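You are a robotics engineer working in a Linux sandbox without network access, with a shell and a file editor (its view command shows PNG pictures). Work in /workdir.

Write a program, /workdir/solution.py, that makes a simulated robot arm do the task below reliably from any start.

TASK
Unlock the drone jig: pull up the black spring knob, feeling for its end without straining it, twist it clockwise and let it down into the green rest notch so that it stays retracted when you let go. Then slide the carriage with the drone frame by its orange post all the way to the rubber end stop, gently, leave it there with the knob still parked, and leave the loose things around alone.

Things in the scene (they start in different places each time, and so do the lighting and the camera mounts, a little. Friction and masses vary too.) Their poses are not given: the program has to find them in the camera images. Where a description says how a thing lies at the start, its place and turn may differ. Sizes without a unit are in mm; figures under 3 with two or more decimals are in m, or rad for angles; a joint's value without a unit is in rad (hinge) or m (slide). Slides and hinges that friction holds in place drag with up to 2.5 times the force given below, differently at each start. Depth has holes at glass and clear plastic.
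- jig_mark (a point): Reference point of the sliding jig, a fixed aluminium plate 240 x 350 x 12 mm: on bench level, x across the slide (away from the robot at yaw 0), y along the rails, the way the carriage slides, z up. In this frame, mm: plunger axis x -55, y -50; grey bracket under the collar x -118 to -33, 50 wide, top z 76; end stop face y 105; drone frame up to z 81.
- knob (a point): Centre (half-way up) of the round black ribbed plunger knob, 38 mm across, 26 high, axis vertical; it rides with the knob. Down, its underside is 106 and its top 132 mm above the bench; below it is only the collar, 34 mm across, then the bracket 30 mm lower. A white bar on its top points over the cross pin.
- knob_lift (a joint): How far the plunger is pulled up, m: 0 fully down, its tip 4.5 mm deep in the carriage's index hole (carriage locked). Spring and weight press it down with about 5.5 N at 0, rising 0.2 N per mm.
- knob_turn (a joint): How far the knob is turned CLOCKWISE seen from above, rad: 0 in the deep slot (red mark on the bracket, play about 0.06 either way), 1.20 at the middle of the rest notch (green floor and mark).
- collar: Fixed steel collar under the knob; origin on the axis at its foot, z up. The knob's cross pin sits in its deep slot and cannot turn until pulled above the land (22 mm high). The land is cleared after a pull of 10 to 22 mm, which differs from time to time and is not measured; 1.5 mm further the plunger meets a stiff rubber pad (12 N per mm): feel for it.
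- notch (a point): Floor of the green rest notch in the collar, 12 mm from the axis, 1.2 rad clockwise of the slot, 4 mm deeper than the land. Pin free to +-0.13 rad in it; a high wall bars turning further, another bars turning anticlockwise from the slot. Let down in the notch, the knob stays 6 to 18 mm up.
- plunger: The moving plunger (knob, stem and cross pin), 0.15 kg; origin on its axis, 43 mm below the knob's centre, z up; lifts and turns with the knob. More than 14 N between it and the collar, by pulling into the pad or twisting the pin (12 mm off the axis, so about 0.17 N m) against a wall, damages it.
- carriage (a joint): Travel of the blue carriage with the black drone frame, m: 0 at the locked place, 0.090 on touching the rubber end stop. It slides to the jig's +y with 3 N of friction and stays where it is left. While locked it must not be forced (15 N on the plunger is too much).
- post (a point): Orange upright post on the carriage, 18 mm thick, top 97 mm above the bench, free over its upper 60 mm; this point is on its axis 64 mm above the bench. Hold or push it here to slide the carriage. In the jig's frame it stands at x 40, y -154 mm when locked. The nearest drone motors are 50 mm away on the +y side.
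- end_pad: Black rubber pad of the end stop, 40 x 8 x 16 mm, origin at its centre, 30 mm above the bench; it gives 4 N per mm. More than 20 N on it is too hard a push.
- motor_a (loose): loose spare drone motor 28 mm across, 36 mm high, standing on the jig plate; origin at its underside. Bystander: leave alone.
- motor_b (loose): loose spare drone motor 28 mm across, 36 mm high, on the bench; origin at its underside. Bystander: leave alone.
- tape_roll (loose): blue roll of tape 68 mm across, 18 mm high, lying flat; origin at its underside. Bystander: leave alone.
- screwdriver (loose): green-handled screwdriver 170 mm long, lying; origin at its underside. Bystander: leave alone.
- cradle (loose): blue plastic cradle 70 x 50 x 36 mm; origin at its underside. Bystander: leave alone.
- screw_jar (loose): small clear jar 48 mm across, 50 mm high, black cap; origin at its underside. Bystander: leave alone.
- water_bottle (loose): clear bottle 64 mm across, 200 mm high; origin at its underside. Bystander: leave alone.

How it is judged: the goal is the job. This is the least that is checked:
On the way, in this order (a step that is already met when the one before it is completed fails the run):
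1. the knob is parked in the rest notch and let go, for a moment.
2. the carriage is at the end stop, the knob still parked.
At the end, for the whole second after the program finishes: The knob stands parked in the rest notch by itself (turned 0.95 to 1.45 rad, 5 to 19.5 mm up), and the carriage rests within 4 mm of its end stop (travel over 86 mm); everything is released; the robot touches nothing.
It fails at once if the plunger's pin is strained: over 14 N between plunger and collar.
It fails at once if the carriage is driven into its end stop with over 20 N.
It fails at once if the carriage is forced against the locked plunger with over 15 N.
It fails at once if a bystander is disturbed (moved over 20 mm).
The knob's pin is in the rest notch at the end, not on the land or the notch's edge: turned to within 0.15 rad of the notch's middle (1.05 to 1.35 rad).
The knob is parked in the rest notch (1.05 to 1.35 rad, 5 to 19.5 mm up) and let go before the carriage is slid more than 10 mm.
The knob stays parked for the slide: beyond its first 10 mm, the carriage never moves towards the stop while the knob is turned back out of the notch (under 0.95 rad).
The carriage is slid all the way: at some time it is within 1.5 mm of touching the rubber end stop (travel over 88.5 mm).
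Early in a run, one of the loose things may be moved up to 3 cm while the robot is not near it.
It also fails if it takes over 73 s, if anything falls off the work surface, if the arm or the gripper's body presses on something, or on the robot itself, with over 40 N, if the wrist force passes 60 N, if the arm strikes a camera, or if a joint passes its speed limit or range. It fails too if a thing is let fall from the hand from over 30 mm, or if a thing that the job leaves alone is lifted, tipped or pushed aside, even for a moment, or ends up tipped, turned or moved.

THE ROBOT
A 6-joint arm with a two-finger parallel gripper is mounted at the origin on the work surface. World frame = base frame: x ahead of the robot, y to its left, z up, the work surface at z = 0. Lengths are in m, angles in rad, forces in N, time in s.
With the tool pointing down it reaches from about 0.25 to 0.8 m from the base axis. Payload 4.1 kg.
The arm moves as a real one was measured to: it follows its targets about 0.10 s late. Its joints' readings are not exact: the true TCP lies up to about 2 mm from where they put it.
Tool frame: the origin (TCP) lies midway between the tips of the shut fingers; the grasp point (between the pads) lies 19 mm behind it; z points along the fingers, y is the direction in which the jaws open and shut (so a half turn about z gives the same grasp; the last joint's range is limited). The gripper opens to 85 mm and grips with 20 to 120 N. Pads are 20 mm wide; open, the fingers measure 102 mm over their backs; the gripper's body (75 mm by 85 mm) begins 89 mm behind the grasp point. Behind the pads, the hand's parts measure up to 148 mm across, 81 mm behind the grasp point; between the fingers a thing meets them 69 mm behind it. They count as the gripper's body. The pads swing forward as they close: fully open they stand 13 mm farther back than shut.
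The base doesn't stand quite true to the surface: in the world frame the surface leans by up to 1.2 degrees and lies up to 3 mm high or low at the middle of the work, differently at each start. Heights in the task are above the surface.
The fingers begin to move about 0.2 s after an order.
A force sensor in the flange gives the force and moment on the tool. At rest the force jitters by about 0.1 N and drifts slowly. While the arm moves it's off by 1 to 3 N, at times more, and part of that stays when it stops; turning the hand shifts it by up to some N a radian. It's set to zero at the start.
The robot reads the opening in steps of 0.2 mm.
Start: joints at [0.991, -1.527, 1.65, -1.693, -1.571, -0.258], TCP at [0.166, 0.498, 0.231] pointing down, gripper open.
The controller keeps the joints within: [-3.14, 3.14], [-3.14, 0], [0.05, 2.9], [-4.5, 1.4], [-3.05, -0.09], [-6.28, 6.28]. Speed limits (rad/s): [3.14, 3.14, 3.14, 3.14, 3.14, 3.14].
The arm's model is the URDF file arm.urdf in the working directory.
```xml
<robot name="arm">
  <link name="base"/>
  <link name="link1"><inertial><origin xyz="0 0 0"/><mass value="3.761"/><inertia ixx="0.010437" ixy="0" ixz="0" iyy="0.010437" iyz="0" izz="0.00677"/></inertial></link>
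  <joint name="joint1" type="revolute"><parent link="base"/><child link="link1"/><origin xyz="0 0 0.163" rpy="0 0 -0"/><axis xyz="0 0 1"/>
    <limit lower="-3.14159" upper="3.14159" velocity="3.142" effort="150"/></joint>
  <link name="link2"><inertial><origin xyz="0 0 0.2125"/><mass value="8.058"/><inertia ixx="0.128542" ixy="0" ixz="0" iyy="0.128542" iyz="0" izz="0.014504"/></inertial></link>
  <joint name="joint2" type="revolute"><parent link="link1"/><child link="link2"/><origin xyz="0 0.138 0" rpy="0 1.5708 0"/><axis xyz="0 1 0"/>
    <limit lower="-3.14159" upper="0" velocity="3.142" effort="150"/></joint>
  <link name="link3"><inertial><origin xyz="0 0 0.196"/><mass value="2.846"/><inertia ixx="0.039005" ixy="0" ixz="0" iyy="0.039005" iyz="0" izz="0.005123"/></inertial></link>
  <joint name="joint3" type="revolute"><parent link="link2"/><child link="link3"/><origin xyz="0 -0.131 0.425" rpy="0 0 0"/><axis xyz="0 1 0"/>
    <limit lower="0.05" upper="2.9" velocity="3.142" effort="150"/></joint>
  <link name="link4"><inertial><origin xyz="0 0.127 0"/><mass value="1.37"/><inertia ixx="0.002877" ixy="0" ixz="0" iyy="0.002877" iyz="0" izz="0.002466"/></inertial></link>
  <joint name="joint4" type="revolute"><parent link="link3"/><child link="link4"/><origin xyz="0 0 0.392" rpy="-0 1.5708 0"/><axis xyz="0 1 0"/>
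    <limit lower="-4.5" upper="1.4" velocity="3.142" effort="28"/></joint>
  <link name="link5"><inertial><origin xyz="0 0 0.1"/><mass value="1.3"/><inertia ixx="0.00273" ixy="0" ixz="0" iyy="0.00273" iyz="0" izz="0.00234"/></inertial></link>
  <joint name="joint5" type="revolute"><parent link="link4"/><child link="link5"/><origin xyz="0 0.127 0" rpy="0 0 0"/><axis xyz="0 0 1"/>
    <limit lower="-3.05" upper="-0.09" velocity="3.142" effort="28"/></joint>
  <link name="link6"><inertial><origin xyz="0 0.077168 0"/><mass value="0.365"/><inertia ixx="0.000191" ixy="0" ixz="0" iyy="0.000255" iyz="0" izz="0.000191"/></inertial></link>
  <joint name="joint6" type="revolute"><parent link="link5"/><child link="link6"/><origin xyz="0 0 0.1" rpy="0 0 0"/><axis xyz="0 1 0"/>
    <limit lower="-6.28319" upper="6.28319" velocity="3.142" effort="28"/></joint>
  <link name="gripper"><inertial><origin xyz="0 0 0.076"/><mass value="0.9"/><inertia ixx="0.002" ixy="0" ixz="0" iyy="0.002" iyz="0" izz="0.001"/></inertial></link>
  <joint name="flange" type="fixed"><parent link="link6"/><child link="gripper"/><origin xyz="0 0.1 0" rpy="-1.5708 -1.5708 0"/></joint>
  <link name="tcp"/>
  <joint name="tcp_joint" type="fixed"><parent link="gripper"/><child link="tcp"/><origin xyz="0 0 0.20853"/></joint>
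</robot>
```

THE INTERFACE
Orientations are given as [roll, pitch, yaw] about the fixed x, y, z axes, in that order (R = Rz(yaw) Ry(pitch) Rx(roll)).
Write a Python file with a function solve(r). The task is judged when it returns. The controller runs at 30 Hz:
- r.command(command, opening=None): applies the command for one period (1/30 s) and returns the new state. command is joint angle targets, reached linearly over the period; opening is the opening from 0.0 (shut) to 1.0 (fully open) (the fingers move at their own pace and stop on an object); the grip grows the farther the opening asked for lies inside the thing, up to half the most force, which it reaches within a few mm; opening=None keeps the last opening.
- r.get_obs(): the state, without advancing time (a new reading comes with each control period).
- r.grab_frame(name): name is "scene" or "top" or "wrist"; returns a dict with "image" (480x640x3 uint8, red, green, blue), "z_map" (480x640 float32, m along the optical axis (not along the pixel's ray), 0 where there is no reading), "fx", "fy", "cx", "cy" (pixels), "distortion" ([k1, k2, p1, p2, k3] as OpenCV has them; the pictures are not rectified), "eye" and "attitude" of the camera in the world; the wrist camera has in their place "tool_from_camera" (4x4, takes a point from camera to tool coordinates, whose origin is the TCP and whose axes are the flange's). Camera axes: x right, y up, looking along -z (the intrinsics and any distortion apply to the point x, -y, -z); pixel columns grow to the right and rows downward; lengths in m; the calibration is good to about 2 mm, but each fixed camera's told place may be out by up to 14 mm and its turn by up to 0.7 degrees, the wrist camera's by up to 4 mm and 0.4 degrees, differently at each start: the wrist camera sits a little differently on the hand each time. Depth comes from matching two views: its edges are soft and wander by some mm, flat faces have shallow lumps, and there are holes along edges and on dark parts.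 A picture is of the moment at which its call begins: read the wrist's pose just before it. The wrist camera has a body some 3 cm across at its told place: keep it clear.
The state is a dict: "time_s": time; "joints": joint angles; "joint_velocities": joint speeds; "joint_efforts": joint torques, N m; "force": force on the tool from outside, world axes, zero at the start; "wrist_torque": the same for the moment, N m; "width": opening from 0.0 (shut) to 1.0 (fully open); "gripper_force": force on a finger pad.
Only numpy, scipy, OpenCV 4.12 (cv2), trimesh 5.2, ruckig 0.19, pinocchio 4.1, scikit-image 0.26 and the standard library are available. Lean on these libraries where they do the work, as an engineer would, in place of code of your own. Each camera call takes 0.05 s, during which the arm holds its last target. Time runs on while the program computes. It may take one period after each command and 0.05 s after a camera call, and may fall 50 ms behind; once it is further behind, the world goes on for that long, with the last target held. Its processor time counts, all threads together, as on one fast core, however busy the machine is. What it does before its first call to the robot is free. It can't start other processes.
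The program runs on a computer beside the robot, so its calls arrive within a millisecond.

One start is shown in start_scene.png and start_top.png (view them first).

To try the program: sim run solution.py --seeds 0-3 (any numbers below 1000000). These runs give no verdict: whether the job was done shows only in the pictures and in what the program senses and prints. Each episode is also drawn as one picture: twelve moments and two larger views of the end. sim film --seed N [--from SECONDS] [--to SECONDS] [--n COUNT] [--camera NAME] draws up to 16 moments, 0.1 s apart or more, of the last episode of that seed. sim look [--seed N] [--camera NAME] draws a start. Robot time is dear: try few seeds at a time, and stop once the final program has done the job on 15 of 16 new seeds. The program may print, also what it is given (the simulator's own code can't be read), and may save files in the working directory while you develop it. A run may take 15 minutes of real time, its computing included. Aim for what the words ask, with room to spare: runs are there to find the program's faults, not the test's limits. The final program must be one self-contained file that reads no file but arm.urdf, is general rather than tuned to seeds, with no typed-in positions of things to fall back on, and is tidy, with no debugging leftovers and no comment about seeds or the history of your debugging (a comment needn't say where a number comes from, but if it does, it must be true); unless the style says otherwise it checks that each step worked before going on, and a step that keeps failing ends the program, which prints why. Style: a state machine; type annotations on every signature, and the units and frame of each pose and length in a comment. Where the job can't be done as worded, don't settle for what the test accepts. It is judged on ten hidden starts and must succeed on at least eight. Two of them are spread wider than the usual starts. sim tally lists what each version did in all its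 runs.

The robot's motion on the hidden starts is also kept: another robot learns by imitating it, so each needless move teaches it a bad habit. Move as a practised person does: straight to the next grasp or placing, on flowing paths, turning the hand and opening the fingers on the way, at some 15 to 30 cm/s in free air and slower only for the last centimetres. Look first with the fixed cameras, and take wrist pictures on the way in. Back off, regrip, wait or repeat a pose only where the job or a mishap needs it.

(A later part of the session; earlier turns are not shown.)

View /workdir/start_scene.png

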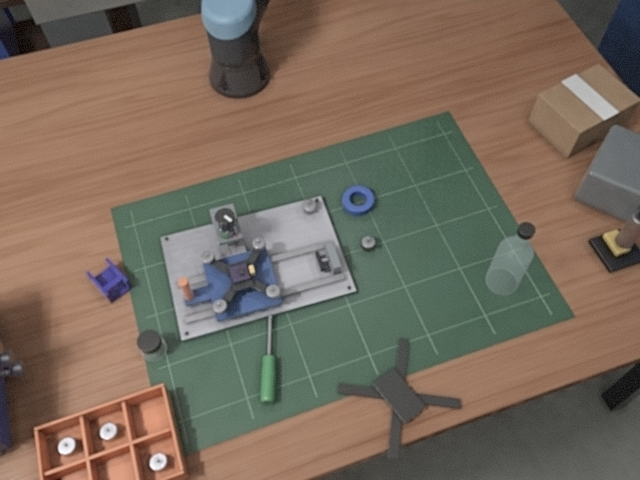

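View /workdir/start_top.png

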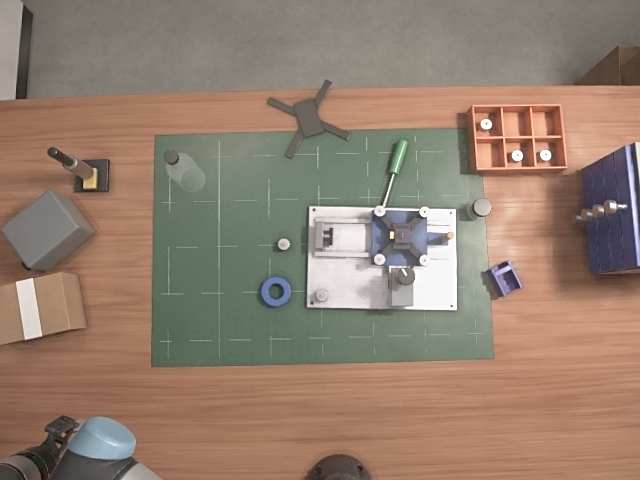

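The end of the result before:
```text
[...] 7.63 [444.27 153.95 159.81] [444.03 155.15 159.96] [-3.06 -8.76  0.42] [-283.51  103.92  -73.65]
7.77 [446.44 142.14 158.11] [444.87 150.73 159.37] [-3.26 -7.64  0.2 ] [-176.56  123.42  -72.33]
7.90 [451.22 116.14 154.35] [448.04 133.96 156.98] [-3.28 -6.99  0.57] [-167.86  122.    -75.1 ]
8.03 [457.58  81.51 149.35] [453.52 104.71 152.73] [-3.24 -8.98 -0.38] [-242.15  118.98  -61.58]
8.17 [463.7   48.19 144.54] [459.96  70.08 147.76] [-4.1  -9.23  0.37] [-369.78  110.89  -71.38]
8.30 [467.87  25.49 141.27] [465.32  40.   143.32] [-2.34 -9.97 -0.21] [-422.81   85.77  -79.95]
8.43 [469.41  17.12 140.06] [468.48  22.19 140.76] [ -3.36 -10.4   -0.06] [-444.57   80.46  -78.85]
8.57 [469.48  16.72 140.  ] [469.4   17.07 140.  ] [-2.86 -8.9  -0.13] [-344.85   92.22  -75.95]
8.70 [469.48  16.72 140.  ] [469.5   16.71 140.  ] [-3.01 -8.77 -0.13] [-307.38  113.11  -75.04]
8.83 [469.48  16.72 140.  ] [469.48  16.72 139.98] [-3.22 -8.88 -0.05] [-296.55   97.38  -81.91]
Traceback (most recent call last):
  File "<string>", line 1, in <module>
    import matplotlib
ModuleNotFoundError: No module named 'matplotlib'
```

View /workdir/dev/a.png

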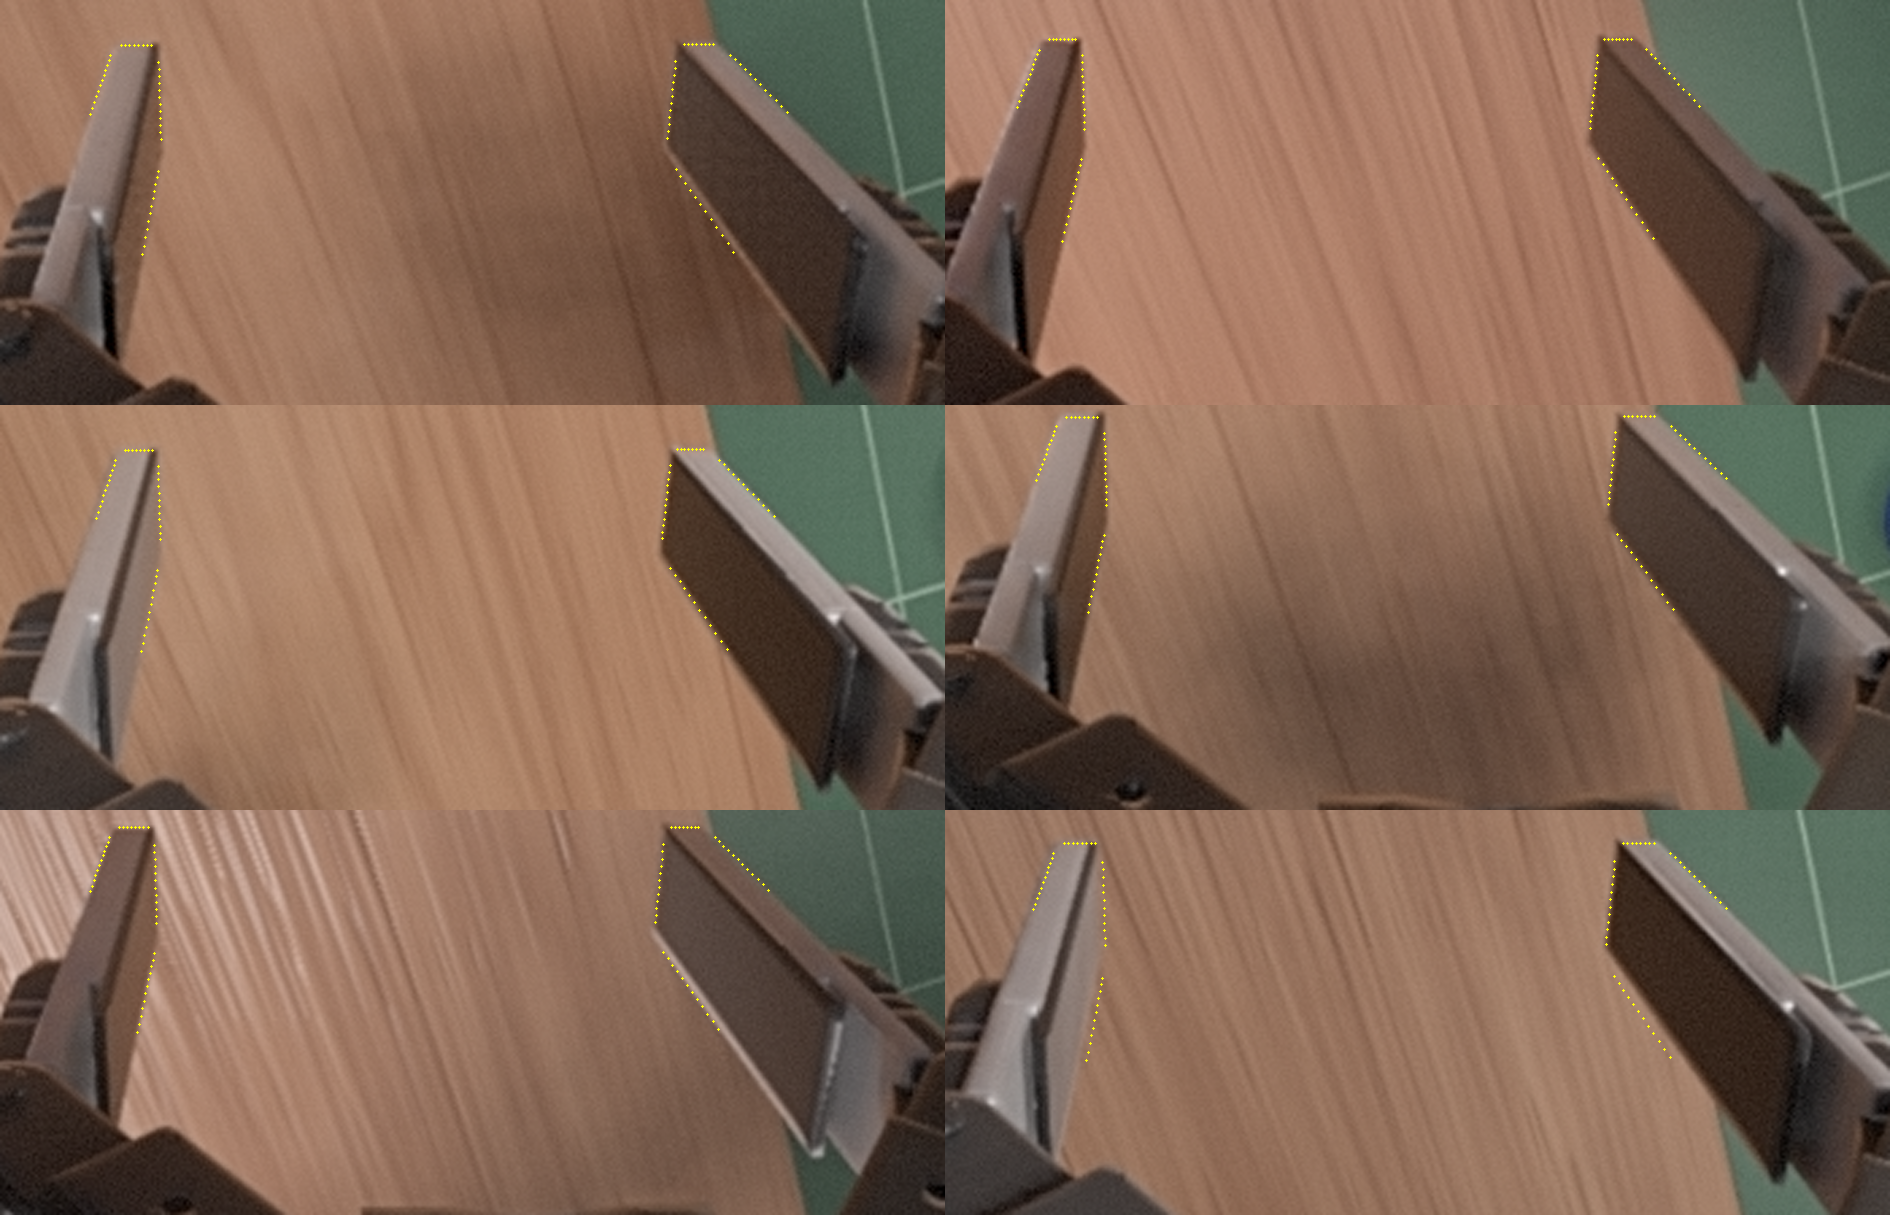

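```bash
cd /workdir; cat > solution.py <<'E'
"""Unlock the drone jig and slide its carriage to the end stop.

Units are m, rad, s, N and N m throughout. Frames:
  world  the robot's base frame;
  jig    origin on the bench, x across the rails, y along them, z the bench's normal;
  tool   origin at the TCP, z along the fingers, y the way the jaws move.
A hand pose is [x, y, z, yaw, lean_x, lean_y]: the TCP (m, world), the heading of the
tool's x axis (rad) and the lean of its axis from straight down (rad, about world x, y).
"""
from __future__ import annotations

from dataclasses import dataclass
from enum import Enum, auto
from typing import Any, Callable, Sequence

import cv2
import numpy as np
import pinocchio as pin
import ruckig
from scipy import ndimage
from scipy.spatial.transform import Rotation

Array = np.ndarray

PERIOD = 1 / 30                             # s
FULL_OPENING = 0.085                        # m between the pads
MAX_TRIES = 3                               # per step

# The jig: m, jig frame.
PLATE_HALF = (0.120, 0.175)
PLATE_TOP = 0.012
BRACKET_X, BRACKET_HALF, BRACKET_TOP = (-0.118, -0.033), 0.025, 0.076
DRONE_MIDDLE, DRONE_HALF = np.array([0.040, -0.050, 0.055]), 0.060      # as a rough block
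KNOB_TOP, KNOB_RADIUS = np.array([-0.055, -0.050, 0.132]), 0.019        # knob down
POST_TOP, POST_RADIUS = np.array([0.040, -0.154, 0.097]), 0.009         # carriage locked
PAD_LIFT = (0.0115, 0.0235)                 # least and most lift at which the pad is met
PARKED_LIFT = (0.006, 0.018)                # least and most lift in the notch
PAD_TO_NOTCH = 0.0055                       # drop from the pad to the notch's floor
TRAVEL = 0.090                              # of the carriage, up to the end stop
NOTCH_TURN = 1.20                           # rad, clockwise from the slot
SPRING_RATE = 200.0                         # N/m

# An open finger pad as the wrist camera sees it: m, tool frame.
FINGER_HALF_X, FINGER_INNER_Y, FINGER_OUTER_Y, FINGER_TIP_Z = 0.0095, 0.0428, 0.0493, -0.013

# The hand's work: m, along jig z.
KNOB_GRIP_DEPTH = 0.025                     # TCP below the knob's top; clear of the collar
POST_GRIP_DEPTH = 0.040                     # TCP below the post's top
SURVEY_HEIGHT = 0.100                       # TCP above the knob's top; clears the bottle too

# Rises in force that count as a touch: N.
PAD_TOUCH, FLOOR_TOUCH, STOP_TOUCH = 3.0, 2.5, 4.5


class StepFailed(Exception):
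    """A step's check failed; `retry` is the state to go on from, None to give up."""

    def __init__(self, why: str, retry: State | None = None) -> None:
        super().__init__(why)
        self.retry = retry


class State(Enum):
    LOOK = auto()
    APPROACH = auto()
    REACH_KNOB = auto()
    GRIP_KNOB = auto()
    PULL = auto()
    TWIST = auto()
    LET_DOWN = auto()
    LEAVE_KNOB = auto()
    REACH_POST = auto()
    GRIP_POST = auto()
    SLIDE = auto()
    LEAVE_POST = auto()
    DONE = auto()


def wrap(angle: float) -> float:
    """The same angle within -pi to pi (rad)."""
    return (angle + np.pi) % (2 * np.pi) - np.pi


def transform(rotation: Rotation, place: Array) -> Array:
    """4x4 transform from a rotation and a place (m, in the parent frame)."""
    return pin.SE3(rotation.as_matrix(), np.array(place, float)).homogeneous


def leaning(yaw: float, lean: Array) -> Rotation:
    """A turn about z (rad), then leant about world x and y (rad)."""
    return Rotation.from_rotvec([*lean, 0.0]) * Rotation.from_euler("z", yaw)


@dataclass
class Jig:
    knob: Array     # middle of the knob's top when down: m, world
    yaw: float      # heading of jig x: rad, world
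    lean: Array     # of the bench: rad, about world x and y

    @property
    def axes(self) -> Array:
        """Rows: the jig's x, y and z axes in the world."""
        return leaning(self.yaw, self.lean).as_matrix().T

    def to_world(self, points: Array) -> Array:
        """Points (m) from the jig's frame to the world."""
        return (points - KNOB_TOP) @ self.axes + self.knob

    def from_world(self, points: Array) -> Array:
        """Points (m) from the world to the jig's frame."""
        return (points - self.knob) @ self.axes.T + KNOB_TOP

    def hand_pose(self, point: Array, above: float, yaw: float) -> Array:
        """Hand square to the bench, `above` (m) a point (m, world), at a yaw (rad, jig)."""
        return np.r_[point + above * self.axes[2], self.yaw + yaw, self.lean]


# ---------------------------------------------------------------------------- seeing

class View:
    """One colour and depth picture with the camera's pose (4x4, m) in the frame to work in."""

    def __init__(self, frame: dict[str, Any], pose: Array) -> None:
        self.image, self.depth, self.pose = frame["image"], frame["z_map"], pose
        self.matrix = np.array([[frame["fx"], 0, frame["cx"]], [0, frame["fy"], frame["cy"]], [0, 0, 1]])
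        self.distortion = np.asarray(frame["distortion"], float)

    def optical(self, points: Array) -> Array:
        """Points (m, view's frame) in OpenCV's camera frame."""
        return (points - self.pose[:3, 3]) @ self.pose[:3, :3] * [1, -1, -1]

    def project(self, points: Array) -> Array:
        """Pixels (column, row) of points (m, view's frame)."""
        zero = np.zeros(3)
        return cv2.projectPoints(self.optical(points), zero, zero, self.matrix, self.distortion)[0][:, 0]

    def cloud(self, step: int, around: Array | None = None) -> tuple[Array, Array]:
        """Points (m, view's frame) and colours of every step-th pixel, or those around a point."""
        window = np.s_[::step, ::step]
        if around is not None:
            col, row = np.maximum(self.project(around[None])[0].astype(int) - 70, 0)
            window = np.s_[row:row + 140:step, col:col + 140:step]
        chosen = np.zeros(self.depth.shape, bool)
        chosen[window] = self.depth[window] > 0
        rows, cols = np.nonzero(chosen)
        if not len(rows):
            return np.empty((0, 3)), np.empty((0, 3))
        rays = cv2.undistortPoints(np.c_[cols, rows][:, None].astype(float), self.matrix, self.distortion)[:, 0]
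        points = np.c_[rays, np.ones(len(rays))] * [1, -1, -1] * self.depth[rows, cols, None]
        return points @ self.pose[:3, :3].T + self.pose[:3, 3], self.image[rows, cols]

    def sees(self, points: Array) -> Array:
        """Which points (m, view's frame) are in the picture and not hidden."""
        depth = ndimage.map_coordinates(self.depth, self.project(points).T[::-1], order=0)
        return depth > self.optical(points)[:, 2] - 0.008

    def fit_edges(self, points: Array, tangents: Array, motions: Sequence[Array], reach: Sequence[float]) -> Array:
        """How much of each motion, within its reach, lays an outline on the picture's edges.

        Points, their tangents and their motions per unit amount: m, view's frame.
        """
        small, half, per_pixel = 1e-4, 40, 4
        pixels = self.project(points)
        normals = (self.project(points + small * tangents) - pixels)[:, ::-1] * [1, -1]
        normals /= np.linalg.norm(normals, axis=1, keepdims=True)
        rates = np.array([((self.project(points + small * m) - pixels) * normals).sum(1) / small for m in motions])
        offsets = np.arange(-half, half, 1 / per_pixel)
        lines = (pixels[:, None] + normals[:, None] * offsets[:, None]).astype(np.float32)
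        colours = cv2.remap(self.image, lines, None, cv2.INTER_LINEAR, borderMode=cv2.BORDER_REPLICATE)
        slopes = ndimage.gaussian_filter1d(colours.astype(np.float32), 0.8 * per_pixel, axis=1, order=1)
        strength = np.sqrt(np.linalg.norm(slopes, axis=2))
        grid = np.stack(np.meshgrid(*[np.linspace(-r, r, 13) for r in reach]), -1).reshape(-1, len(reach))
        best = np.zeros(len(reach))
        for scale, table in ((1.0, ndimage.maximum_filter1d(strength, 2 * per_pixel + 1)), (0.25, strength)):
            trials = best + scale * grid
            index = np.clip(np.rint((trials @ rates + half) * per_pixel).astype(int), 0, len(offsets) - 1)
            best = trials[table[np.arange(len(points)), index].sum(1).argmax()]
        return best


def outline(corners: Sequence[Sequence[float]], per_side: int) -> tuple[Array, Array]:
    """Points (m, the corners' frame) and unit tangents along a chain of straight edges."""
    starts, sides = np.array(corners)[:-1], np.diff(corners, axis=0)
    points = starts[:, None] + sides[:, None] * np.linspace(0.12, 0.88, per_side)[:, None]
    return points.reshape(-1, 3), np.repeat(sides / np.linalg.norm(sides, axis=1, keepdims=True), per_side, 0)


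def calibrate_mount(frame: dict[str, Any]) -> Array:
    """The wrist camera's pose (4x4, m, tool), shifted so that it sees the open pads where they are."""
    x, inner, outer, z = FINGER_HALF_X, FINGER_INNER_Y, FINGER_OUTER_Y, FINGER_TIP_Z
    points, tangents = outline([(-x, inner, z - 0.035), (-x, inner, z), (x, inner, z),
                                (x, outer, z), (x, outer, z - 0.030)], 12)
    mirror = [1, -1, 1]
    mount = np.array(frame["tool_from_camera"])
    mount[:3, 3] -= View(frame, mount).fit_edges(np.r_[points, points * mirror], np.r_[tangents, tangents * mirror],
                                                 np.eye(3), (0.006, 0.006, 0.005))
    return mount


def fit_bench(points: Array) -> tuple[Array, Array]:
    """The bench's lean (rad, about world x, y) and the heights (m) above it of points (m, world)."""
    terms = np.c_[points[:, :2], np.ones(len(points))]
    plane = np.array([0.0, 0.0, np.percentile(points[:, 2], 35)])
    for band in (0.025, 0.012, 0.007, 0.004):
        near = np.abs(points[:, 2] - terms @ plane) < band
        plane = np.linalg.lstsq(terms[near], points[near, 2], rcond=None)[0]
    return np.array([plane[1], -plane[0]]), points[:, 2] - terms @ plane


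def jig_relief() -> Array:
    """Points (m, jig) of the locked jig's upper side and of the bench just around it."""
    x, y = np.mgrid[-0.14:0.141:0.01, -0.195:0.196:0.01].reshape(2, -1)
    z = np.where((abs(x) < PLATE_HALF[0]) & (abs(y) < PLATE_HALF[1]), PLATE_TOP, 0.0)
    z[np.maximum(abs(x - DRONE_MIDDLE[0]), abs(y - DRONE_MIDDLE[1])) < DRONE_HALF] = DRONE_MIDDLE[2]
    z[(x > BRACKET_X[0]) & (x < BRACKET_X[1]) & (abs(y - KNOB_TOP[1]) < BRACKET_HALF)] = BRACKET_TOP
    for top, radius in ((KNOB_TOP, KNOB_RADIUS), (POST_TOP, POST_RADIUS)):
        z[np.hypot(x - top[0], y - top[1]) < radius] = top[2]
    return np.c_[x, y, z]


def find_jig(view: View) -> Jig | None:
    """Rough pose from a fixed camera: the jig's relief is turned about each knob-high peak."""
    points, _ = view.cloud(2)
    points = points[(np.hypot(*points[:, :2].T) < 0.95) & (points[:, 0] > 0.1) & (points[:, 2] > -0.06)]
    lean, heights = fit_bench(points)
    cell, corner = 0.005, points[:, :2].min(0)                  # height map: m, world
    cells = np.rint((points[:, :2] - corner) / cell).astype(int)
    chart = np.full(cells.max(0) + 1, -np.inf)
    np.maximum.at(chart, tuple(cells.T), heights)
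    chart = chart[tuple(ndimage.distance_transform_edt(np.isinf(chart), return_distances=False, return_indices=True))]
    peaks, count = ndimage.label(chart > KNOB_TOP[2] - 0.025)
    peak_of = np.where(abs(heights - KNOB_TOP[2]) < 0.025, peaks[tuple(cells.T)], 0)
    relief = jig_relief()
    yaws = np.radians(np.arange(-180, 180, 2.0))
    turned = np.exp(1j * yaws)[:, None] * ((relief - KNOB_TOP) @ [1, 1j, 0])
    best, least = None, 0.010                                   # mean height error, m
    for peak in range(1, count + 1):
        own = peak_of == peak
        if own.sum() < 10:
            continue
        knob = points[own].mean(0) + [0, 0, KNOB_TOP[2] - heights[own].mean()]
        at = (turned + complex(*(knob[:2] - corner))) / cell
        seen = ndimage.map_coordinates(chart, [at.real, at.imag], order=0)
        errors = np.minimum(abs(seen - relief[:, 2]), 0.03).mean(1)
        if errors.min() < least:
            best, least = Jig(knob, yaws[errors.argmin()], lean), errors.min()
    return best


def find_top(view: View, jig: Jig, guess: Array, radius: float, doubt: float) -> Array | None:
    """Middle (m, world) of an upright cylinder's top, within `doubt` (m) of a guess (m, world)."""
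    axes = jig.axes
    local = (view.cloud(2, guess)[0] - guess) @ axes.T
    local = local[(np.hypot(*local[:, :2].T) < radius + doubt) & (abs(local[:, 2]) < 0.010 + doubt)]
    if len(local) < 25:
        return None
    face = local[abs(local[:, 2] - np.percentile(local[:, 2], 75)) < 0.003]
    if not 0.7 < np.sqrt(2 * face[:, :2].var(0).sum()) / radius < 1.3:
        return None
    middle = guess + np.r_[face[:, :2].mean(0), np.median(face[:, 2])] @ axes
    angles = np.linspace(0, 2 * np.pi, 72, endpoint=False)
    spokes = np.c_[np.cos(angles), np.sin(angles)] @ axes[:2]
    shift = view.fit_edges(middle + radius * spokes, np.cross(axes[2], spokes), axes[:2], (0.003, 0.003))
    return middle + shift @ axes[:2]


def refine_jig(view: View, rough: Jig) -> Jig | None:
    """Close pose from a wrist picture: place by the knob, lean by the bench, yaw by the plate's rim."""
    knob = find_top(view, rough, rough.knob, KNOB_RADIUS, 0.035)
    if knob is None:
        return None
    jig = Jig(knob, rough.yaw, rough.lean)
    points, _ = view.cloud(8)
    local = jig.from_world(points)
    beside = (abs(local[:, :2]) > np.add(PLATE_HALF, 0.02)).any(1) & (abs(local[:, 2]) < 0.02)
    jig.lean, _ = fit_bench(points[beside])
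    (x, y), z = PLATE_HALF, PLATE_TOP
    rim, tangents = outline([(x, y, z), (-x, y, z), (-x, -y, z), (x, -y, z), (x, y, z)], 30)
    rim, tangents, axes = jig.to_world(rim), tangents @ jig.axes, jig.axes
    seen = view.sees(rim)
    if seen.sum() < 25:
        return None
    swing = np.cross(axes[2], rim[seen] - knob)
    jig.yaw += view.fit_edges(rim[seen], tangents[seen], (swing, axes[0], axes[1]), (0.08, 0.003, 0.003))[0]
    return jig


def bar_heading(view: View, jig: Jig, top: Array) -> float | None:
    """Heading (rad, anticlockwise from jig x) of the white bar on the knob's top (m, world)."""
    angles = np.radians(np.arange(0, 360, 2.0))
    spokes = np.c_[np.cos(angles), np.sin(angles)] @ jig.axes[:2]
    rings = top + spokes[:, None] * np.linspace(0.009, 0.015, 7)[:, None]
    pixels = view.project(rings.reshape(-1, 3)).reshape(len(angles), -1, 2).astype(np.float32)
    light = cv2.remap(view.image, pixels, None, cv2.INTER_LINEAR).mean((1, 2))
    light -= np.median(light)
    if light.max() < 20:
        return None
    return float(np.angle(np.maximum(light - light.max() / 2, 0) @ np.exp(1j * angles)))


# ---------------------------------------------------------------------------- moving

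class Stroke:
    """A straight, jerk-limited change of hand pose. Strokes that overlap add up to a curve."""

    def __init__(self, change: Array, speed: float, turn_rate: float, ramp: float) -> None:
        """Top speed in m/s and turn rate in rad/s, both reached in about `ramp` (s)."""
        rate = 1 / max(np.linalg.norm(change[:3]) / speed, np.linalg.norm(change[3:]) / turn_rate, ramp / 2)
        request = ruckig.InputParameter(1)
        request.current_position, request.target_position = [0.0], [1.0]
        request.max_velocity, request.max_acceleration = [rate], [1.5 * rate / ramp]
        request.max_jerk = [4.5 * rate / ramp ** 2]
        self.profile = ruckig.Trajectory(1)
        ruckig.Ruckig(1).calculate(request, self.profile)
        self.change, self.share, self.time_left = change, 0.0, self.profile.duration

    def advance(self) -> Array:
        """The change of hand pose over the next period."""
        self.time_left = max(self.time_left - PERIOD, 0.0)
        before, self.share = self.share, self.profile.at_time(self.profile.duration - self.time_left)[0][0]
        return self.change * (self.share - before)


class Arm:
    """Kinematics, motion and senses of the robot."""

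    def __init__(self, robot: Any) -> None:
        self.model = pin.buildModelFromUrdf("arm.urdf")
        self.data, self.tcp_frame = self.model.createData(), self.model.getFrameId("tcp")
        self.robot, self.obs = robot, robot.get_obs()
        self.joints = np.array(self.obs["joints"])              # last ordered: rad
        tool = self.tool_at(self.joints)
        self.pose = np.r_[tool[:3, 3], np.arctan2(tool[1, 0], tool[0, 0]), 0, 0]    # last ordered hand pose
        self.opening = FULL_OPENING                             # last ordered: m
        self.strokes: list[Stroke] = []
        self.readings = [np.zeros(6)]                           # force (N) and moment (N m), world
        self.zero = np.zeros(6)

    def tool_at(self, joints: Array) -> Array:
        """The tool's pose (4x4, m, world) at joint angles (rad)."""
        pin.framesForwardKinematics(self.model, self.data, np.asarray(joints))
        return self.data.oMf[self.tcp_frame].homogeneous

    @property
    def tcp(self) -> Array:
        """Measured TCP: m, world."""
        return self.tool_at(self.obs["joints"])[:3, 3]

    @property
    def gap(self) -> float:
        """Measured opening: m."""
        return self.obs["width"] * FULL_OPENING

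    @property
    def force(self) -> Array:
        """Force on the tool since the last tare: N, world."""
        return (self.readings[-1] - self.zero)[:3]

    @property
    def moment(self) -> Array:
        """Moment on the tool since the last tare: N m, world."""
        return (self.readings[-1] - self.zero)[3:]

    @property
    def goal(self) -> Array:
        """The hand pose at which the running strokes end."""
        return self.pose + sum(stroke.change * (1 - stroke.share) for stroke in self.strokes)

    def tare(self) -> None:
        self.zero = np.mean(self.readings[-4:], axis=0)

    def head_for(self, pose: Array, speed: float, turn_rate: float = 1.2, ramp: float = 0.3) -> None:
        """Bend the motion towards a hand pose; speed in m/s, turn rate in rad/s, ramp in s."""
        self.strokes.append(Stroke(pose - self.goal, speed, turn_rate, ramp))

    def shift(self, offset: Array, speed: float, ramp: float = 0.3) -> None:
        """Add an offset (m, world) to the motion; speed in m/s, ramp in s."""
        self.head_for(self.goal + np.r_[offset, 0, 0, 0], speed, ramp=ramp)

    def halt(self, axis: Array, offset: float = 0.0) -> None:
        """Stop, `offset` (m) along an axis (world) from where the lagging hand is now."""
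        self.strokes.clear()
        self.pose[:3] += axis * ((self.tcp - self.pose[:3]) @ axis + offset)

    def give_way(self, axes: Array, slack: float = 1.0) -> None:
        """Yield for one period to the force beyond `slack` (N) along axes (rows, world)."""
        force = axes @ self.force
        speed = 0.00015 * (force - np.clip(force, -slack, slack))       # m/s
        self.pose[:3] += PERIOD * np.clip(speed, -0.006, 0.006) @ axes

    def tick(self) -> None:
        """Carry the motion on for one period."""
        self.pose = self.pose + sum(stroke.advance() for stroke in self.strokes)
        self.strokes = [stroke for stroke in self.strokes if stroke.time_left > 0]
        wanted = transform(leaning(self.pose[3], self.pose[4:]) * Rotation.from_euler("x", np.pi), self.pose[:3])
        joints = self.joints.copy()
        for _ in range(3):
            error = pin.log6(np.linalg.solve(self.tool_at(joints), wanted)).vector
            joints += np.linalg.solve(pin.computeFrameJacobian(self.model, self.data, joints, self.tcp_frame), error)
        if (abs(joints - self.joints).max() > 2.8 * PERIOD or (joints < self.model.lowerPositionLimit).any()
                or (joints > self.model.upperPositionLimit).any()):
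            raise StepFailed("the path is beyond the joints' range or speed")
        self.joints = joints
        self.obs = self.robot.command(joints, self.opening / FULL_OPENING)
        self.readings.append(np.r_[self.obs["force"], self.obs["wrist_torque"]])

    def run(self, until: Callable[[], bool] | None = None) -> None:
        """Move through free air until the strokes end or the condition holds; a bump stops it."""
        first = len(self.readings) - 1
        while self.strokes and not (until and until()):
            self.tick()
            earlier = self.readings[max(first, len(self.readings) - 8)]
            if np.linalg.norm((self.readings[-1] - earlier)[:3]) > 18.0:
                raise StepFailed("the hand bumped into something")

    def run_to_within(self, distance: float) -> None:
        """Move through free air until the TCP's goal is at most `distance` (m) away."""
        self.run(lambda: np.linalg.norm((self.goal - self.pose)[:3]) <= distance)

    def wrist_view(self, mount: Array) -> View:
        """A wrist picture in the world frame, given the camera's pose (4x4, m, tool)."""
        tool = self.tool_at(self.robot.get_obs()["joints"])
        return View(self.robot.grab_frame("wrist"), tool @ mount)


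def rise(loads: Sequence[float]) -> float:
    """How far (N) the newest of a run of loads, one per period, stands above those before it."""
    return float(loads[-1] - np.median(loads[-40:-4])) if len(loads) > 8 else 0.0


# ---------------------------------------------------------------------------- the job

class Job:
    """The state machine: each state's method does a step, checks it and names the next state."""

    jig: Jig
    mount: Array        # the wrist camera's pose: 4x4, m, tool
    knob: Array         # middle of the knob's top as last seen or felt: m, world
    gripped_at: Array   # TCP when the fingers last shut: m, world

    def __init__(self, robot: Any) -> None:
        self.robot, self.arm = robot, Arm(robot)
        self.slot_heading: float | None = None      # the white bar at the start: rad, jig
        self.turn = 0.0                             # of the knob: rad, clockwise from the slot

    def run(self) -> None:
        steps = {State.LOOK: self.look, State.APPROACH: self.approach, State.REACH_KNOB: self.reach_knob,
                 State.GRIP_KNOB: self.grip_knob, State.PULL: self.pull, State.TWIST: self.twist,
                 State.LET_DOWN: self.let_down, State.LEAVE_KNOB: self.leave_knob,
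                 State.REACH_POST: self.reach_post, State.GRIP_POST: self.grip_post,
                 State.SLIDE: self.slide, State.LEAVE_POST: self.leave_post}
        state, failures = State.LOOK, dict.fromkeys(steps, 0)
        while state is not State.DONE:
            try:
                state = steps[state]()
            except StepFailed as failure:
                failures[state] += 1
                print(f"{state.name} failed: {failure}")
                if failure.retry is None or failures[state] >= MAX_TRIES:
                    print("Giving up: the job is not done.")
                    return
                state = failure.retry
        print("Done: the knob is parked and the carriage is at its end stop.")

    # Shared by several states.

    def moved(self, axis: int) -> float:
        """How far (m) the hand has gone along one of the jig's axes since it gripped."""
        return float((self.arm.tcp - self.gripped_at) @ self.jig.axes[axis])

    def knob_lift(self) -> float:
        """How far up (m) the knob was when last seen or felt."""
        return float((self.knob - self.jig.knob) @ self.jig.axes[2])

    def see_knob(self) -> bool:
        """Update the knob's place and turn from a wrist picture; False if they are not made out."""
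        view = self.arm.wrist_view(self.mount)
        top = find_top(view, self.jig, self.knob, KNOB_RADIUS, 0.005)
        heading = None if top is None else bar_heading(view, self.jig, top)
        if heading is None:
            return False
        if self.slot_heading is None:
            self.slot_heading, self.jig.knob = heading, top
        self.knob, self.turn = top, wrap(self.slot_heading - heading)
        return True

    def grip(self, width: float, give: Array) -> bool:
        """Shut on a thing `width` (m) wide, yielding along axes (rows, world); True if it is held."""
        arm = self.arm
        arm.opening = width + 0.004
        arm.run()
        for _ in range(4):
            arm.tick()
        arm.tare()
        held = 0
        for _ in range(60):
            arm.opening = max(arm.opening - 0.025 * PERIOD, width - 0.004)
            arm.give_way(give)
            arm.tick()
            held = held + 1 if arm.obs["gripper_force"] > 10.0 else 0
            if held >= 6 and abs(give @ arm.force).max() < 3.0:
                break
        self.gripped_at = arm.tcp
        return held > 0 and abs(arm.gap - width) < 0.004

    def release(self, width: float) -> None:
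        """Open until the pads are clear of a thing `width` (m) wide."""
        self.arm.opening = width + 0.020
        for _ in range(45):
            self.arm.tick()
            if self.arm.gap > width + 0.004:
                return
        raise StepFailed("the fingers do not open")

    # The states.

    def look(self) -> State:
        self.mount = calibrate_mount(self.robot.grab_frame("wrist"))
        for name in ("top", "scene"):
            frame = self.robot.grab_frame(name)
            jig = find_jig(View(frame, transform(Rotation.from_euler("xyz", frame["attitude"]), frame["eye"])))
            if jig is not None:
                self.jig = jig
                return State.APPROACH
        raise StepFailed("neither fixed camera shows the jig", State.LOOK)

    def approach(self) -> State:
        """Cross to above the knob, turned so that the twist leaves the jaws along the rails."""
        arm = self.arm
        arm.head_for(self.jig.hand_pose(self.jig.knob, SURVEY_HEIGHT, NOTCH_TURN), 0.30, ramp=0.5)
        arm.run_to_within(0.004)
        jig = refine_jig(arm.wrist_view(self.mount), self.jig)
        if jig is None:
            raise StepFailed("the wrist camera does not show the knob and the plate", State.APPROACH)
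        self.jig, self.knob = jig, jig.knob
        return State.REACH_KNOB

    def reach_knob(self) -> State:
        """Come down around the knob, correcting the aim by a close picture on the way."""
        arm = self.arm
        arm.opening = 2 * KNOB_RADIUS + 0.022
        arm.head_for(self.jig.hand_pose(self.knob, 0.012, NOTCH_TURN - self.turn), 0.18)
        arm.run_to_within(0.004)
        if not self.see_knob():
            raise StepFailed("the knob is not made out from close by", State.REACH_KNOB)
        arm.head_for(self.jig.hand_pose(self.knob, -KNOB_GRIP_DEPTH, NOTCH_TURN - self.turn), 0.09)
        arm.run_to_within(0.004)
        return State.GRIP_KNOB

    def grip_knob(self) -> State:
        if not self.grip(2 * KNOB_RADIUS, self.jig.axes):
            self.release(2 * KNOB_RADIUS)
            raise StepFailed("the knob is not between the fingers", State.REACH_KNOB)
        return State.PULL

    def pull(self) -> State:
        """Pull briskly as far as the pad cannot be, then creep until the load outgrows the spring's."""
        arm, axes, start = self.arm, self.jig.axes, self.knob_lift()
        free = max(PAD_LIFT[0] - 0.003 - start - self.moved(2), 0.0)
        arm.shift(free * axes[2], 0.025, ramp=0.2)
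        arm.shift((PAD_LIFT[1] + 0.004 - start - self.moved(2) - free) * axes[2], 0.004, ramp=0.1)
        loads = []
        while rise(loads) < PAD_TOUCH:
            if not arm.strokes:
                raise StepFailed("the end of the knob's pull was not felt")
            arm.give_way(axes[:2])
            arm.tick()
            if self.moved(2) > 0.003:
                loads.append(-arm.force @ axes[2] - SPRING_RATE * self.moved(2))
        arm.halt(axes[2], -0.0006)
        return State.TWIST

    def twist(self) -> State:
        """Turn the pin over the land to above the notch, stopping if it meets a wall."""
        arm, axes = self.arm, self.jig.axes
        arm.head_for(arm.goal - [0, 0, 0, NOTCH_TURN - self.turn, 0, 0], 0.1, turn_rate=1.0, ramp=0.5)
        while arm.strokes:
            arm.give_way(axes[:2], 3.0)
            arm.tick()
            if arm.moment @ axes[2] > 0.12:
                raise StepFailed("the knob resists turning")
        return State.LET_DOWN

    def let_down(self) -> State:
        """Lower the knob until the notch's floor begins to take the spring's load."""
        arm, axes, top = self.arm, self.jig.axes, self.moved(2)
        arm.shift(-0.0025 * axes[2], 0.012, ramp=0.2)
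        arm.shift(-PAD_TO_NOTCH * axes[2], 0.003, ramp=0.1)
        loads = []
        while rise(loads) < FLOOR_TOUCH:
            if not arm.strokes:
                raise StepFailed("the notch's floor was not felt")
            arm.tick()
            loads.append(arm.force @ axes[2] + SPRING_RATE * self.moved(2))
        arm.halt(axes[2])
        self.knob = self.knob + self.moved(2) * axes[2]
        print("drop", top - self.moved(2), "lift", self.moved(2))
        return State.LEAVE_KNOB

    def leave_knob(self) -> State:
        """Let go, rise, and see on the way up that the knob stays parked."""
        arm = self.arm
        self.release(2 * KNOB_RADIUS)
        arm.head_for(self.jig.hand_pose(self.knob, 0.022, 0.0), 0.18)
        arm.run_to_within(0.008)
        if not self.see_knob():
            raise StepFailed("the knob is not made out after letting go", State.LEAVE_KNOB)
        lift = self.knob_lift()
        print("seen", lift, self.turn, self.slot_heading)
        if abs(self.turn - NOTCH_TURN) > 0.13 or not PARKED_LIFT[0] - 0.003 < lift < PARKED_LIFT[1] + 0.003:
            raise StepFailed(f"the knob stands at {self.turn:.2f} rad, {1000 * lift:.0f} mm up", State.REACH_KNOB)
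        return State.REACH_POST

    def reach_post(self) -> State:
        """Arc over to the post. With the jaws along the rails, the wide hand passes the parked knob."""
        arm, expected = self.arm, self.jig.to_world(POST_TOP)
        arm.head_for(self.jig.hand_pose(expected, (arm.goal[:3] - expected) @ self.jig.axes[2], 0.0), 0.25)
        arm.run_to_within(0.075)
        arm.opening = 2 * POST_RADIUS + 0.022
        arm.head_for(self.jig.hand_pose(expected, 0.012, 0.0), 0.15)
        arm.run_to_within(0.004)
        post = find_top(arm.wrist_view(self.mount), self.jig, expected, POST_RADIUS, 0.008)
        if post is None:
            raise StepFailed("the post is not at its locked place", State.REACH_POST)
        print("post", self.jig.from_world(post) - POST_TOP)
        arm.head_for(self.jig.hand_pose(post, -POST_GRIP_DEPTH, 0.0), 0.12)
        arm.run_to_within(0.004)
        return State.GRIP_POST

    def grip_post(self) -> State:
        if not self.grip(2 * POST_RADIUS, self.jig.axes):
            self.release(2 * POST_RADIUS)
            raise StepFailed("the post is not between the fingers", State.REACH_POST)
        return State.SLIDE

    def slide(self) -> State:
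        """Slide to just short of the end stop, then creep until its push outgrows the friction."""
        arm, axes = self.arm, self.jig.axes
        arm.shift((TRAVEL - 0.016) * axes[1], 0.08, ramp=0.5)
        arm.shift(0.024 * axes[1], 0.008, ramp=0.1)
        loads = []
        while self.moved(1) < TRAVEL - 0.004 or rise(loads) < STOP_TOUCH:
            if not arm.strokes:
                raise StepFailed("the end stop was not felt")
            arm.give_way(axes[::2], 2.0)
            arm.tick()
            loads.append(-arm.force @ axes[1])
        arm.halt(axes[1], -0.0005)
        print("travel", self.moved(1))
        return State.LEAVE_POST

    def leave_post(self) -> State:
        self.release(2 * POST_RADIUS)
        self.arm.shift((POST_GRIP_DEPTH + 0.025) * self.jig.axes[2], 0.18)
        self.arm.run()
        return State.DONE


def solve(r: Any) -> None:
    cv2.setNumThreads(1)
    Job(r).run()
E
cat > dev/wrap.py <<'E'

import pickle as _pk, time as _tm
class _Rec:
    def __init__(s,r): s.r=r; s.log=[]; s.frames=[]; s.state='-'; s.job=None
    def get_obs(s): return s.r.get_obs()
    def command(s,q,o=None):
        ob=s.r.command(q,o); a=s.job.arm; s.log.append((s.state,a.pose.copy(),o,ob,a.zero.copy(),a.tool_at(ob['joints']))); return ob
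    def grab_frame(s,n):
        ob=s.r.get_obs(); f=s.r.grab_frame(n); s.frames.append((s.state,n,s.job.arm.tool_at(ob['joints']),f,ob)); return f
def solve(r):
    cv2.setNumThreads(1); np.set_printoptions(precision=4,suppress=True)
    rec=_Rec(r); job=Job(rec); rec.job=job
    for st in State:
        n=st.name.lower()
        if hasattr(job,n):
            def w(f=getattr(job,n),n=n):
                rec.state=n; return f()
            setattr(job,n,w)
    try:
        #HOOK
        job.run()
        rec.state='end'
        for _ in range(8): job.arm.tick()
        rec.grab_frame('wrist')
    finally:
        top=[f for f in rec.frames if f[1]=='top'][0][3]; k=int(abs(top['eye'][0])*1e7)%100000; print('id',k)
        _pk.dump(dict(log=rec.log,frames=rec.frames,jig=vars(job.jig),mount=job.mount),open('/workdir/dev/r_%d.pkl'%k,'wb'))
E
cat > dev/go.sh <<'E'
cd /workdir; cat solution.py dev/wrap.py > dev/logged.py; sim run dev/logged.py --seeds $1
E
cat > dev/show.py <<'E'
import sys,pickle;sys.path.insert(0,'.')
from solution import *
np.set_printoptions(precision=2,suppress=True,linewidth=170,floatmode='fixed',sign=' ')
d=pickle.load(open('dev/r_%s.pkl'%sys.argv[1],'rb'));J=Jig(**d['jig']);A=J.axes
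print(J,(d['mount']-d['frames'][0][3]['tool_from_camera'])[:3,3]*1e3)
for st,p,o,ob,z,T in d['log'][::int(sys.argv[2])]:
    if len(sys.argv)>3 and st not in sys.argv[3:]: continue
    print('%5.2f %-10s'%(ob['time_s'],st),J.from_world(p[:3])*1e3,J.from_world(T[:3,3])*1e3,'%.3f'%(np.arctan2(T[1,0],T[0,0])-J.yaw),'F',A@(ob['force']-z[:3]),'Mz %.3f'%(A[2]@(ob['wrist_torque']-z[3:])),'%.1f %.1f %.0f'%(o*85,ob['width']*85,ob['gripper_force']))
E
bash dev/go.sh 0; python dev/show.py 13576 2
```

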